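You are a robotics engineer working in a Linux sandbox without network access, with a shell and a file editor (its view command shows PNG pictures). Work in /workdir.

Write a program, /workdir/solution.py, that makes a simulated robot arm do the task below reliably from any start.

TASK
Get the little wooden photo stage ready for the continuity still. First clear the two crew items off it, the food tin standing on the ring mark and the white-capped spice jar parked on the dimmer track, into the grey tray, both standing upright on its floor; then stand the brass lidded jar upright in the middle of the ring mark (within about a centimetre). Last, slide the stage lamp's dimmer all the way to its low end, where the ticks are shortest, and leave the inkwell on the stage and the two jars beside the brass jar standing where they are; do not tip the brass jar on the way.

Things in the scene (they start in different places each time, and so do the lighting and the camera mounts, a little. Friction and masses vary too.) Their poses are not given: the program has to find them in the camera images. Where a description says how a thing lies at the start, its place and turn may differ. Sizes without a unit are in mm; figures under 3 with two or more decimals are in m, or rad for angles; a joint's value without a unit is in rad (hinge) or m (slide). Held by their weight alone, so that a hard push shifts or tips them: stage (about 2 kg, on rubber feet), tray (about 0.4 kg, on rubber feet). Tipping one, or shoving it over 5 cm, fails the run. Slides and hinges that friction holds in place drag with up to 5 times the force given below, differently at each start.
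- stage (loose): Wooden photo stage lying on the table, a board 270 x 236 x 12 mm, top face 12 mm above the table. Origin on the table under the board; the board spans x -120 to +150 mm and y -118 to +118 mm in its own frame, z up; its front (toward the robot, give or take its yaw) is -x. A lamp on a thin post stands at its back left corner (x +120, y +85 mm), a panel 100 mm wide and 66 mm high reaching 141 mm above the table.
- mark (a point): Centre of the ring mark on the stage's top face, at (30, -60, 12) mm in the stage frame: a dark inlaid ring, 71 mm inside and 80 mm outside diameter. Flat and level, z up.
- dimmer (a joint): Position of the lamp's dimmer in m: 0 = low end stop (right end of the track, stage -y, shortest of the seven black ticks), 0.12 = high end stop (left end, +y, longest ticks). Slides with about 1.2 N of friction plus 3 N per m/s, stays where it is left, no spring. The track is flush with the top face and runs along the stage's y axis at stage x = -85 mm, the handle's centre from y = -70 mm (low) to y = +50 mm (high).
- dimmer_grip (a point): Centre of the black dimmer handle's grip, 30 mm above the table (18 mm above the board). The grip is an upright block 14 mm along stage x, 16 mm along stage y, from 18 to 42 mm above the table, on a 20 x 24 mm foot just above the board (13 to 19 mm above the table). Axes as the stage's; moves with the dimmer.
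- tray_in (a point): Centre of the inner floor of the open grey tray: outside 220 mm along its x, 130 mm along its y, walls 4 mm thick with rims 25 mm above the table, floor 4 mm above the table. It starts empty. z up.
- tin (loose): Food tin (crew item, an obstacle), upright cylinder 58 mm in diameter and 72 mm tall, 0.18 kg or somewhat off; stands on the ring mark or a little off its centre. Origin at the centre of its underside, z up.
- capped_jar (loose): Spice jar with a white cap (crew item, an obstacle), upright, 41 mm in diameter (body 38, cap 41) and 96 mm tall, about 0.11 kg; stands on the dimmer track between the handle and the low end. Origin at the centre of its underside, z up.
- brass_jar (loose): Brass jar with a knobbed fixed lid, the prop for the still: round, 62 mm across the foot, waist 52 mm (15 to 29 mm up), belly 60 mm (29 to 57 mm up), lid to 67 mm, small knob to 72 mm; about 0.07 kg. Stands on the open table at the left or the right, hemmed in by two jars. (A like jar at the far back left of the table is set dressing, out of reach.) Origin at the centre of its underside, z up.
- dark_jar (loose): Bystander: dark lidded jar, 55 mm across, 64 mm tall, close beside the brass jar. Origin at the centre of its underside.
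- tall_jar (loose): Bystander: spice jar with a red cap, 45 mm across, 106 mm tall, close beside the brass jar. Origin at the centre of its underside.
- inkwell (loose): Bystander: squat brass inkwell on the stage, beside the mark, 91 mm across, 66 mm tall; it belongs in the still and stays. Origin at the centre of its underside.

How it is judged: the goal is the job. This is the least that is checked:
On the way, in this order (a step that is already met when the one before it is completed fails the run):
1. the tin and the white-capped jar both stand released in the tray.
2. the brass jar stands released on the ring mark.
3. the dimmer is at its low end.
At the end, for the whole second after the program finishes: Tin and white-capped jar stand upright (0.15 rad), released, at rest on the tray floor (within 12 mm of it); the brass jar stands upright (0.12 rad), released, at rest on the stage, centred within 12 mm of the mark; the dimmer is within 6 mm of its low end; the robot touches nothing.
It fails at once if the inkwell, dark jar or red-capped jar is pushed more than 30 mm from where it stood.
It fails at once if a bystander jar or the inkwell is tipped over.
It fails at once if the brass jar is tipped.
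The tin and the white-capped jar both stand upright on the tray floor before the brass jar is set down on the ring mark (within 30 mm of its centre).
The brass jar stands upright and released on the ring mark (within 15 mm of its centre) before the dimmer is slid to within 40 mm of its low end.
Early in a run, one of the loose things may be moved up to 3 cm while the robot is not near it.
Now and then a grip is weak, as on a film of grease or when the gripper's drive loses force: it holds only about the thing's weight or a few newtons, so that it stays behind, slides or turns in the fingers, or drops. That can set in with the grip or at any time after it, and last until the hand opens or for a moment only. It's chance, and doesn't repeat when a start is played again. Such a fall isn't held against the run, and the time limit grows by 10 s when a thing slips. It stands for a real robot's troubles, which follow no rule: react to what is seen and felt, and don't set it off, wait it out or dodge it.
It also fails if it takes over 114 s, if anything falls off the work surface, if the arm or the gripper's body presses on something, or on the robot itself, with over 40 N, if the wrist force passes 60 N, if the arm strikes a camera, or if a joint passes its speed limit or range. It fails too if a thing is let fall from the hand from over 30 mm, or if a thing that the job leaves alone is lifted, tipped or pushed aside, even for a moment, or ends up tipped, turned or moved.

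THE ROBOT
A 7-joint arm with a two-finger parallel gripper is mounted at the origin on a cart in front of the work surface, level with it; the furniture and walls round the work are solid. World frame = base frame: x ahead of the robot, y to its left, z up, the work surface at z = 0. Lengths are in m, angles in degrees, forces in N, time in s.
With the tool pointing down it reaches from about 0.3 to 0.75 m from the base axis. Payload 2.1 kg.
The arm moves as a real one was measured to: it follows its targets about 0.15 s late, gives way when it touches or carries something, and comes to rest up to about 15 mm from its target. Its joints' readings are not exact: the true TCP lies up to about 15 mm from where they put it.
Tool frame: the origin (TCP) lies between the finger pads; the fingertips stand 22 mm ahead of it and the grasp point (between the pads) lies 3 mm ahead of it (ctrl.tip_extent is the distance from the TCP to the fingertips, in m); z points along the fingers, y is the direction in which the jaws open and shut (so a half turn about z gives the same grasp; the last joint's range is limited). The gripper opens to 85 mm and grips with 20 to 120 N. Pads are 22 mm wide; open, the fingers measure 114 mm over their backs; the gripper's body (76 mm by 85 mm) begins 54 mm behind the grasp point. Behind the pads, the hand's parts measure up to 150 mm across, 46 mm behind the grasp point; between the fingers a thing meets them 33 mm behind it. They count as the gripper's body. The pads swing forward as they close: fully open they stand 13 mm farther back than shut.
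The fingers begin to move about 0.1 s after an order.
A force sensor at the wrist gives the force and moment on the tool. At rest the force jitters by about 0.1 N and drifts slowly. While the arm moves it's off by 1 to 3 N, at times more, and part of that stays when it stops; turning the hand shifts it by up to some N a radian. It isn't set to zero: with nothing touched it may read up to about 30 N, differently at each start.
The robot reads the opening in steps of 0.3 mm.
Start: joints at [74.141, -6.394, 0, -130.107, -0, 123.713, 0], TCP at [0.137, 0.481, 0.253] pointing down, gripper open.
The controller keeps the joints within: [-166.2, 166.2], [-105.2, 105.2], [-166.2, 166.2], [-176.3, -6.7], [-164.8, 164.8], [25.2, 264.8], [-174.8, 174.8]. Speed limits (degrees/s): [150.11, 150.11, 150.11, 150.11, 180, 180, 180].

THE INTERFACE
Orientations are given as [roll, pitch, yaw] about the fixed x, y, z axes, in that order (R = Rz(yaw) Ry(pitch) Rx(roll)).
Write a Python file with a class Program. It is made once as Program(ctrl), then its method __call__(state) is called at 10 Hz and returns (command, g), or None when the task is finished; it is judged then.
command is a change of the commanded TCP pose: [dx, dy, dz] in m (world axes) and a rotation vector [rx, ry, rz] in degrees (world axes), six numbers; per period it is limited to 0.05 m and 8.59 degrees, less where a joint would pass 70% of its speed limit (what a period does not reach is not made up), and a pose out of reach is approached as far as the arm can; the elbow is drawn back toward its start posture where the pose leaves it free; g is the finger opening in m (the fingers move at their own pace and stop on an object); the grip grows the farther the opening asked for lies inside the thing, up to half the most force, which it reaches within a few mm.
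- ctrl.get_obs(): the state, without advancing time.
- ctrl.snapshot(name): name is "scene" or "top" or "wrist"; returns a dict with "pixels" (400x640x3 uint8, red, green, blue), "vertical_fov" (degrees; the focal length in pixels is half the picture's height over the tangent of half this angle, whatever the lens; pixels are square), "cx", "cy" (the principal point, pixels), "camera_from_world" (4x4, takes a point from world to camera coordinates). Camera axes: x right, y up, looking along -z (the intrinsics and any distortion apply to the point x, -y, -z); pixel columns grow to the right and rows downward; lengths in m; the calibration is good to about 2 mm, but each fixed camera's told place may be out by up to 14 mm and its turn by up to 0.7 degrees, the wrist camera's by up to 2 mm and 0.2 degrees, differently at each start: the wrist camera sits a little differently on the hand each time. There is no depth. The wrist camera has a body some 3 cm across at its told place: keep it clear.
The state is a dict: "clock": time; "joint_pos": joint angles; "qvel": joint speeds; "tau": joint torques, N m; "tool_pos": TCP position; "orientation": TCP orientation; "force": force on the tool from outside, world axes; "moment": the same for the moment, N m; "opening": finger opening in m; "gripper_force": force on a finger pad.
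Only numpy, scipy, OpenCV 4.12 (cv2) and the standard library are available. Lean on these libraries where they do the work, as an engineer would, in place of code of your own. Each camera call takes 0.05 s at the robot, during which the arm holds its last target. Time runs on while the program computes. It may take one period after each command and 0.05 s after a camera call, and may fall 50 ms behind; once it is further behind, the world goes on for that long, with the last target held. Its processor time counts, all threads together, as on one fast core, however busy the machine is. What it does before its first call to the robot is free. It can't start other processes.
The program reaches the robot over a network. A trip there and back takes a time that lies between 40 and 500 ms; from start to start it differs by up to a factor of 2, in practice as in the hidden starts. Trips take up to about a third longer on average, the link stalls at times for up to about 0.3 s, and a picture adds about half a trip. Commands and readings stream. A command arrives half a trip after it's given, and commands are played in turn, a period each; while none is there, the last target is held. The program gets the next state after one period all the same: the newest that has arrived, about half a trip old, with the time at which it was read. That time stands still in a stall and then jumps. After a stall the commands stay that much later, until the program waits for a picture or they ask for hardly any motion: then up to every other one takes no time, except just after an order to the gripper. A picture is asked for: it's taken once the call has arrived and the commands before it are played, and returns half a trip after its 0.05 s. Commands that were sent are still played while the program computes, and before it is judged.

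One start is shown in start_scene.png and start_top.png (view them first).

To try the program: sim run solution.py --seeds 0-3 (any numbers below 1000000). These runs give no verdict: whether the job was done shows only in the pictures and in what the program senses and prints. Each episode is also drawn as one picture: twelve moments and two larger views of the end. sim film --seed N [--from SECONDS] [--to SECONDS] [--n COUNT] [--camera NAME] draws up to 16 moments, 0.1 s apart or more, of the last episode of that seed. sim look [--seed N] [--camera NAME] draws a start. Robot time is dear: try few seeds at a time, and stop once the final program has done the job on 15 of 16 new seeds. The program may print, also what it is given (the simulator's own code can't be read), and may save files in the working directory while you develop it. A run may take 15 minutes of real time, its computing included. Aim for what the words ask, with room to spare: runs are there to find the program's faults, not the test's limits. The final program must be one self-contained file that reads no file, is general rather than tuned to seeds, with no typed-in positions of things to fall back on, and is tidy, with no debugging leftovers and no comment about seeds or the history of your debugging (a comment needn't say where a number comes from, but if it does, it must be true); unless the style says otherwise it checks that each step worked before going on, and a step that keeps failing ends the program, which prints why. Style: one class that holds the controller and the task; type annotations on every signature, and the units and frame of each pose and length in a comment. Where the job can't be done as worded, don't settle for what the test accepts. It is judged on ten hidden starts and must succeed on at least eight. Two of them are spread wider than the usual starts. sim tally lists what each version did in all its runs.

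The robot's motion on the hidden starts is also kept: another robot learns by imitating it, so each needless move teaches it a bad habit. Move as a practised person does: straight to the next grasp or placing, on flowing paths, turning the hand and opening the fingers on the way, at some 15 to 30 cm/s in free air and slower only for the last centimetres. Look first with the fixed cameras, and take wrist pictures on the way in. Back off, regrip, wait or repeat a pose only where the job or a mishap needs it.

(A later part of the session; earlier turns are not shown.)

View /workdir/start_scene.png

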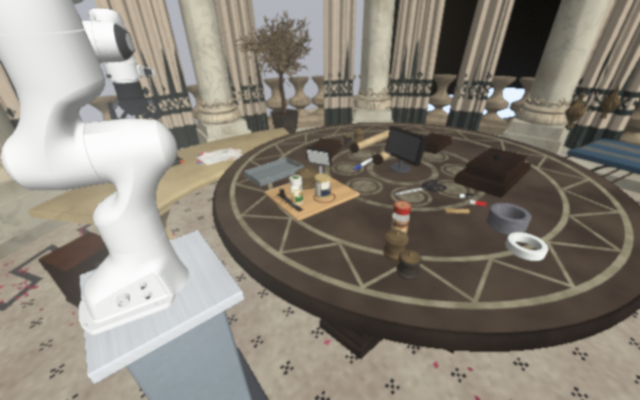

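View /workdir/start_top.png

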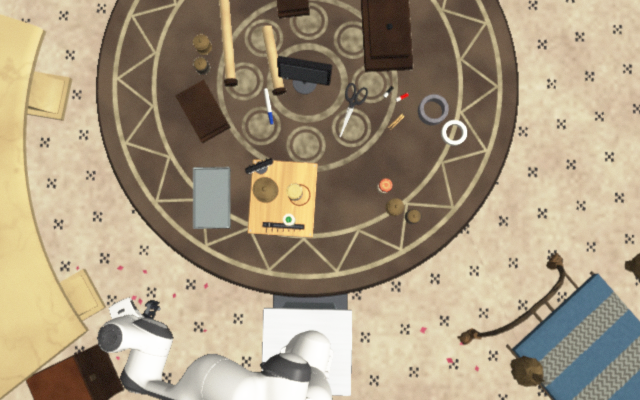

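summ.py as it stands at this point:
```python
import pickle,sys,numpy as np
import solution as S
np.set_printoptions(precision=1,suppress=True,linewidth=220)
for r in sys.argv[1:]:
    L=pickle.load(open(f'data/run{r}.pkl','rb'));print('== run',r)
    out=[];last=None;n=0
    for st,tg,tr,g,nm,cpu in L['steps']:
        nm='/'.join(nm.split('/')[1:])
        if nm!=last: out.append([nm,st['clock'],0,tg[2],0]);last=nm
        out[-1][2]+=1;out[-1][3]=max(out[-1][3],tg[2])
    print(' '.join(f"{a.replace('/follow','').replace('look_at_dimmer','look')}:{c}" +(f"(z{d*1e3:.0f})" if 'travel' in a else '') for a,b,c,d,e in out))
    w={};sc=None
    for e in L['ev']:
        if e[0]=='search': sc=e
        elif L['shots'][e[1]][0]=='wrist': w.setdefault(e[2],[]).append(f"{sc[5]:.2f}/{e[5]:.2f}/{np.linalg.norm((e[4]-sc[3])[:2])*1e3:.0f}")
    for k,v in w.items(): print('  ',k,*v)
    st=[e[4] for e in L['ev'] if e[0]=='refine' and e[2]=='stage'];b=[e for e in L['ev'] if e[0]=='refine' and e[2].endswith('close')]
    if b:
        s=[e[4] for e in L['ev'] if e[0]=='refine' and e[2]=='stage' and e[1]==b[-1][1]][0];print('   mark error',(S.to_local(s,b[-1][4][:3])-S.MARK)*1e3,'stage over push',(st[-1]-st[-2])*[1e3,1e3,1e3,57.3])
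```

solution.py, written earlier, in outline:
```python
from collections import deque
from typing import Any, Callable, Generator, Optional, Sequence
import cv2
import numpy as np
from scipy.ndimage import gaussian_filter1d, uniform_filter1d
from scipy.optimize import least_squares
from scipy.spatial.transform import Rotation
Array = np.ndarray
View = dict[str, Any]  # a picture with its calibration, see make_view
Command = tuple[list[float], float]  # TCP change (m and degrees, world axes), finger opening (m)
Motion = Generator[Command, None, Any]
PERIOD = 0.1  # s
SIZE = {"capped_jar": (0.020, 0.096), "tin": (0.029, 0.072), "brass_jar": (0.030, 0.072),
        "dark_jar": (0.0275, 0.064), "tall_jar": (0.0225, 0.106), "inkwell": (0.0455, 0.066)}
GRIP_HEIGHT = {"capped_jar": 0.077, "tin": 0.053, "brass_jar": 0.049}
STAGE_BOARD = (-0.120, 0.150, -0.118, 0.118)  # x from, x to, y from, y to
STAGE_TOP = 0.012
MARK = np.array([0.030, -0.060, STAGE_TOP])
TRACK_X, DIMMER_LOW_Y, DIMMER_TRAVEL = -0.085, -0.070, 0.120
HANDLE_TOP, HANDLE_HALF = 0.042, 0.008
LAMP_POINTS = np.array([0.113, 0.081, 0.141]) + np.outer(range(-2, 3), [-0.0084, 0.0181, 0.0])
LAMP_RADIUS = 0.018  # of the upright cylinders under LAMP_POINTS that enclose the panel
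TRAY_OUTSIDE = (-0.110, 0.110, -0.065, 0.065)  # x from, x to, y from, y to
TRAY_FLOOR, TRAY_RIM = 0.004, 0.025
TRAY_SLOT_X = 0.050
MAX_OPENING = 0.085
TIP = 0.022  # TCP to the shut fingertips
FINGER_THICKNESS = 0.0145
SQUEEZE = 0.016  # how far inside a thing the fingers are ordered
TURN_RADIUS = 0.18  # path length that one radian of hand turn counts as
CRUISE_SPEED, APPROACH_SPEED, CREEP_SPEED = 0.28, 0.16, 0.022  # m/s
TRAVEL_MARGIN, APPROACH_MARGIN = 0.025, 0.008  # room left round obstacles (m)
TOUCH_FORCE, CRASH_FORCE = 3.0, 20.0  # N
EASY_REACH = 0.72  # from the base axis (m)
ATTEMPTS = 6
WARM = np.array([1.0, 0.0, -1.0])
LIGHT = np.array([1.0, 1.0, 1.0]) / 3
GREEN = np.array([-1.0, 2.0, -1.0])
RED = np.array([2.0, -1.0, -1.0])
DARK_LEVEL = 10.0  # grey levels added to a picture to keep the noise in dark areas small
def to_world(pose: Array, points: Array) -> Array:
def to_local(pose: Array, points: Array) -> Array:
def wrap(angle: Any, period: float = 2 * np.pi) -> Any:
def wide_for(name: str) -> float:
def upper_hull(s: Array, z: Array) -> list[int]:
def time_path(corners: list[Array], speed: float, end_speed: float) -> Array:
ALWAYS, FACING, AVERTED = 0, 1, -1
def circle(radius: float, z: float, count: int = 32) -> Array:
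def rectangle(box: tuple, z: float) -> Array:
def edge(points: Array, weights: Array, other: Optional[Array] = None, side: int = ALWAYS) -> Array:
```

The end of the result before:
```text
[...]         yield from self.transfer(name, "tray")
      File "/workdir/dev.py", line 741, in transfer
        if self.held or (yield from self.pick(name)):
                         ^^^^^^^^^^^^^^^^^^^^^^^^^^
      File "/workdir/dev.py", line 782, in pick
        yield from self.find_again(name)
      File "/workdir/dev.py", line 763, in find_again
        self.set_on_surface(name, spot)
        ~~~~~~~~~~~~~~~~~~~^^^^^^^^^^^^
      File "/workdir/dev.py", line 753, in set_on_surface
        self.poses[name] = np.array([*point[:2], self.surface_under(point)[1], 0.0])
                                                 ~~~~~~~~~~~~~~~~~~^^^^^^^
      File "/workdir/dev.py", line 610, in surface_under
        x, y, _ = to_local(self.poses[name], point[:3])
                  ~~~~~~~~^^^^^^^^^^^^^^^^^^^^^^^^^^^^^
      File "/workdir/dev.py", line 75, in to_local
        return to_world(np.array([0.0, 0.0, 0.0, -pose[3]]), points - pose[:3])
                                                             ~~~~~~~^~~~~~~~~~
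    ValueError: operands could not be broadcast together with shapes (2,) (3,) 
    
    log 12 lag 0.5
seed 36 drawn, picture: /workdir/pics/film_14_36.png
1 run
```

```bash
cd /workdir; sim tally | tail -3; python3 - <<'E'
import pickle,cv2,numpy as np
o=[]
for r,k in((10,-2),(10,-1),(11,6),(11,-1),(12,-2),(12,-1)):
    L=pickle.load(open(f'data/run{r}.pkl','rb'));o.append(L['shots'][k][1]['pixels'][...,::-1])
a=np.vstack([np.hstack(o[:3]),np.hstack(o[3:])])
b=np.hstack([cv2.resize(cv2.imread(f'pics/{f}.png')[675:,600:],(640,480)) for f in('film_13_24','film_13_53','film_14_36')])
cv2.imwrite('m.png',np.vstack([a,b]))
E
python3 show.py 12 6 8.5
```

View /workdir/m.png

```text
version 6, dev.py: 2 runs, on seeds 24,53; peak wrist force 11 N, highest fall 101 mm, largest shift of a thing to be left alone 8 mm
version 7, dev.py: 1 runs, on seeds 36; peak wrist force 4 N, highest fall 39 mm, largest shift of a thing to be left alone 0 mm
The program as it stands hasn't run.
6.03 [498.  -41.7  99.8] 50 [ 1.2  0.8 -8.2] trim [ 5.1 -0.   0. ] F [-4.7 -0.3 -2.4] 24 39.0 60 transfer/place/travel/follow 
6.12 [497.7 -39.6 113.1] 50 [  1.6  -1.2 -21.7] trim [ 5.1 -0.   0. ] F [-5.  -0.5  1.1] 24 39.0 60 transfer/place/travel/follow 
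6.24 [496.3 -29.3 128.2] 50 [  3.3 -11.5 -36.8] trim [ 5.1 -0.   0. ] F [-4.9 -0.4  1. ] 24 39.0 60 transfer/place/travel/follow 
6.32 [493.9 -10.  140. ] 50 [  5.9 -30.8 -48.6] trim [ 5.1 -0.   0. ] F [-4.8 -0.3  1.2] 24 39.0 60 transfer/place/travel/follow 
6.42 [491.   16.5 145.2] 50 [  9.1 -57.2 -53.7] trim [ 5.1 -0.   0. ] F [-5.  -0.3  0. ] 24 39.0 60 transfer/place/travel/follow 
6.50 [488.9  44.1 146.8] 50 [ 11.6 -84.8 -55.1] trim [ 5.1 -0.   0. ] F [-4.7  0.  -2.5] 24 39.0 60 transfer/place/travel/follow 
6.63 [488.2  72.1 146.7] 50 [  16.1 -112.2  -50.6] trim [ 5.1 -0.   0. ] F [-3.8 -0.6 -4.4] 24 39.0 60 transfer/place/travel/follow 
6.72 [489.2 100.  146.3] 50 [  19.2 -136.7  -40.4] trim [ 5.1 -0.   0. ] F [-4.2 -1.2 -2.7] 24 39.0 60 transfer/place/travel/follow 
6.82 [492.1 127.8 145.5] 50 [  17.4 -153.6  -25.8] trim [ 5.1 -0.   0. ] F [-5.2 -1.5 -2.9] 24 39.0 60 transfer/place/travel/follow 
6.93 [497.1 155.2 144.4] 50 [  10.8 -155.1   -7.1] trim [ 5.1 -0.   0. ] F [-5.6 -2.2 -1.2] 24 39.0 60 transfer/place/travel/follow 
7.03 [503.9 182.3 143.3] 50 [   0.5 -151.8    2.5] trim [ 5.1 -0.   0. ] F [-5.4  0.8 -0.9] 24 39.0 60 transfer/place/travel/follow 
7.12 [512.4 208.9 142.1] 50 [ -12.2 -149.6    4.7] trim [ 5.1 -0.   0. ] F [-5.2 -1.3 -1.8] 24 39.0 60 transfer/place/travel/follow 
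7.23 [522.  234.7 141. ] 50 [ -27.1 -144.4    4.7] trim [ 5.1 -0.   0. ] F [-4.6 -0.6 -3.4] 24 39.0 60 transfer/place/travel/follow 
7.33 [531.3 257.5 140. ] 50 [ -39.5 -143.2    5.6] trim [ 5.1 -0.   0. ] F [-4.9 -0.5 -3. ] 24 44.7 0 transfer/place/travel/follow 
7.42 [538.5 274.3 139.3] 50 [ -44.9 -133.9    8.3] trim [ 5.1 -0.   0. ] F [-4.  -0.6 -1.2] 24 45.1 0 transfer/place/travel/follow 
7.53 [542.2 283.  138.9] 50 [ -42.8 -113.6   10. ] trim [ 5.1 -0.   0. ] F [-3.8 -1.2 -2.3] 24 34.2 0 transfer/place/travel/follow 
7.61 [541.6 281.3 139.5] 50 [-36.9 -91.9   9. ] trim [ 5.1 -0.   0. ] F [-5.3 -0.2 -1.8] 74 24.4 0 transfer/pick/travel/follow 
7.73 [539.2 275.4 141.4] 50 [-24.1 -53.3   5. ] trim [ 5.1 -0.   0. ] F [-5.4  0.9 -0.7] 74 24.1 0 transfer/pick/travel/follow 
7.83 [533.9 262.3 145.8] 50 [-10.1 -17.6  -0.9] trim [ 5.1 -0.   0. ] F [-4.7  0.8 -1.1] 74 24.1 0 transfer/pick/travel/follow 
7.90 [526.1 242.8 152.3] 50 [ 4.8 18.3 -8.9] trim [ 5.1 -0.   0. ] F [-4.7  0.8 -1.3] 74 24.1 0 transfer/pick/travel/follow 
8.03 [517.5 221.3 159.5] 50 [ 23.9  60.4 -19.3] trim [ 5.1 -0.   0. ] F [-4.2  0.7 -2.3] 74 24.1 0 transfer/pick/travel/follow 
8.12 [510.3 203.5 165.4] 50 [ 35.   83.5 -27.4] trim [ 5.1 -0.   0. ] F [-3.1  1.2 -1.6] 74 32.2 0 transfer/pick/travel/follow 
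8.22 [506.3 193.6 168.8] 50 [ 40.7  91.8 -32.3] trim [ 5.1 -0.   0. ] F [-4.9 -0.1 -1.8] 74 48.5 0 transfer/pick/travel/follow 
8.33 [504.8 189.8 170. ] 50 [ 43.6  88.6 -32.8] trim [ 5.1 -0.   0. ] F [-3.9  0.6 -1.7] 74 64.4 0 transfer/pick/travel/follow 
8.42 [504.6 189.4 170.1] 50 [ 43.5  78.3 -30.6] trim [ 5.1 -0.   0. ] F [-2.7  0.1 -2.4] 74 73.9 0 transfer/pick/travel/follow
```

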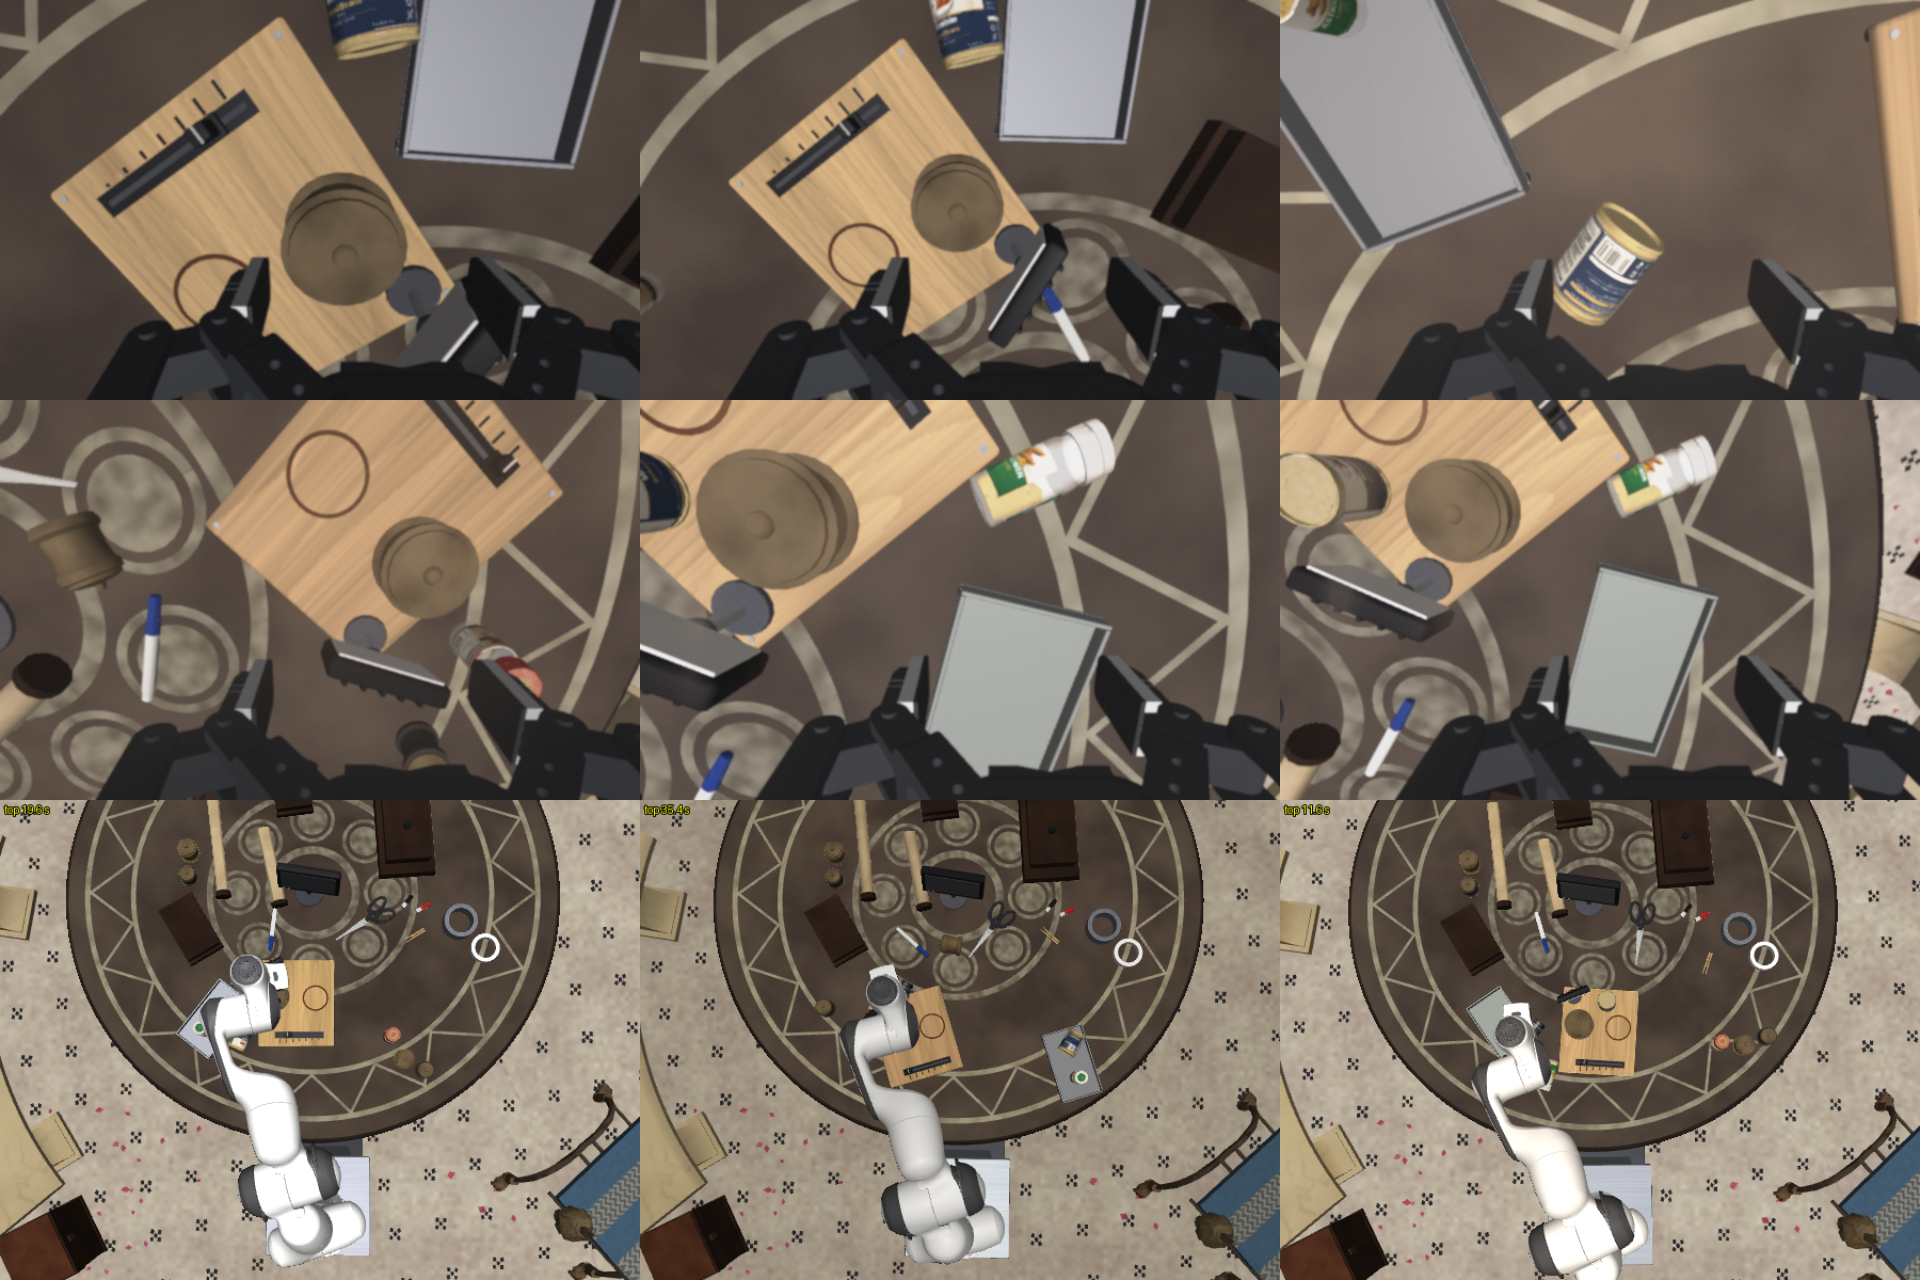

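```bash
cd /workdir; python3 summ.py 10 11 12; python3 show.py 11 >/dev/null; cp m.png m2.png; cat > t9.py <<'E'
import pickle,cv2,numpy as np
import solution as S
o=[]
for r in range(1,12):
    L=pickle.load(open(f'data/run{r}.pkl','rb'))
    es=[e for e in L['ev'] if e[0]=='refine' and e[2]=='tin' and e[5]>.5]
    for e in es[:1]+es[-1:]:
        v=S.make_view(L['shots'][e[1]][1]);q=e[4].copy();w=v['eye'][:2]-q[:2];a=np.arctan2(w[1],w[0])+np.linspace(-1.2,1.2,210)
        z=np.linspace(.074,-.002,228)[:,None];P=np.stack([.0283*np.cos(a)+0*z,.0283*np.sin(a)+0*z,z+0*a],-1)+q[:3]
        o.append(np.clip((S.sample(v,'colour',P)[...,::-1]-10)*1.8,0,255))
while len(o)%9:o.append(o[0]*0)
cv2.imwrite('m.png',np.vstack([np.hstack(o[i:i+9]) for i in range(0,len(o),9)]).astype(np.uint8))
E
python3 t9.py
```

View /workdir/m.png

View /workdir/m2.png

```text
== run 10
pick/travel:27(z251) pick:12 pick/hold:8 place/travel:20(z148) place:10 place:8 pick/travel:22(z159) pick:11 pick/hold:6 place/travel:17(z161) pick/travel:11(z159) pick/find_again/travel:8(z250) :1
   stage 0.82/0.93/34 0.89/0.82/5 0.96/0.89/5
   capped_jar 1.00/1.00/1 0.95/1.00/1
   tray 0.97/1.00/27
   tin 0.77/0.78/4 0.54/0.25/64
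== run 11
pick/travel:24(z251) pick:11 pick/hold:6 place/travel:23(z136) place:9 place:10 pick/travel:25(z155) pick:11 pick/hold:6 place/travel:18(z114) pick/travel:9(z143) pick:13 pick/hold:6 place/travel:12(z119) place:9 place:8 pick/travel:33(z187) pick:12 pick/hold:8 place/travel:20(z216) pick/travel:8(z155) pick/find_again/travel:8(z250) :1
   stage 0.84/0.90/8 0.79/0.86/4 0.78/0.86/2
   capped_jar 1.00/1.00/2 1.00/1.00/4
   tray 1.00/1.00/24 0.97/1.00/3
   tin 0.95/0.82/5 0.87/0.42/49 0.70/0.40/7
   inkwell 0.67/0.75/5
   brass_jar 0.79/1.00/5
   dark_jar 0.88/1.00/2
   tall_jar 0.98/0.91/2
   brass_jar on wood 0.43/0.25/53
== run 12
pick/travel:28(z251) pick:11 pick/hold:9 place/travel:17(z147) pick/travel:9(z170) pick/find_again/travel:8(z250) :1
   stage 0.90/0.97/8
   capped_jar 1.00/1.00/3 0.37/0.27/63
```

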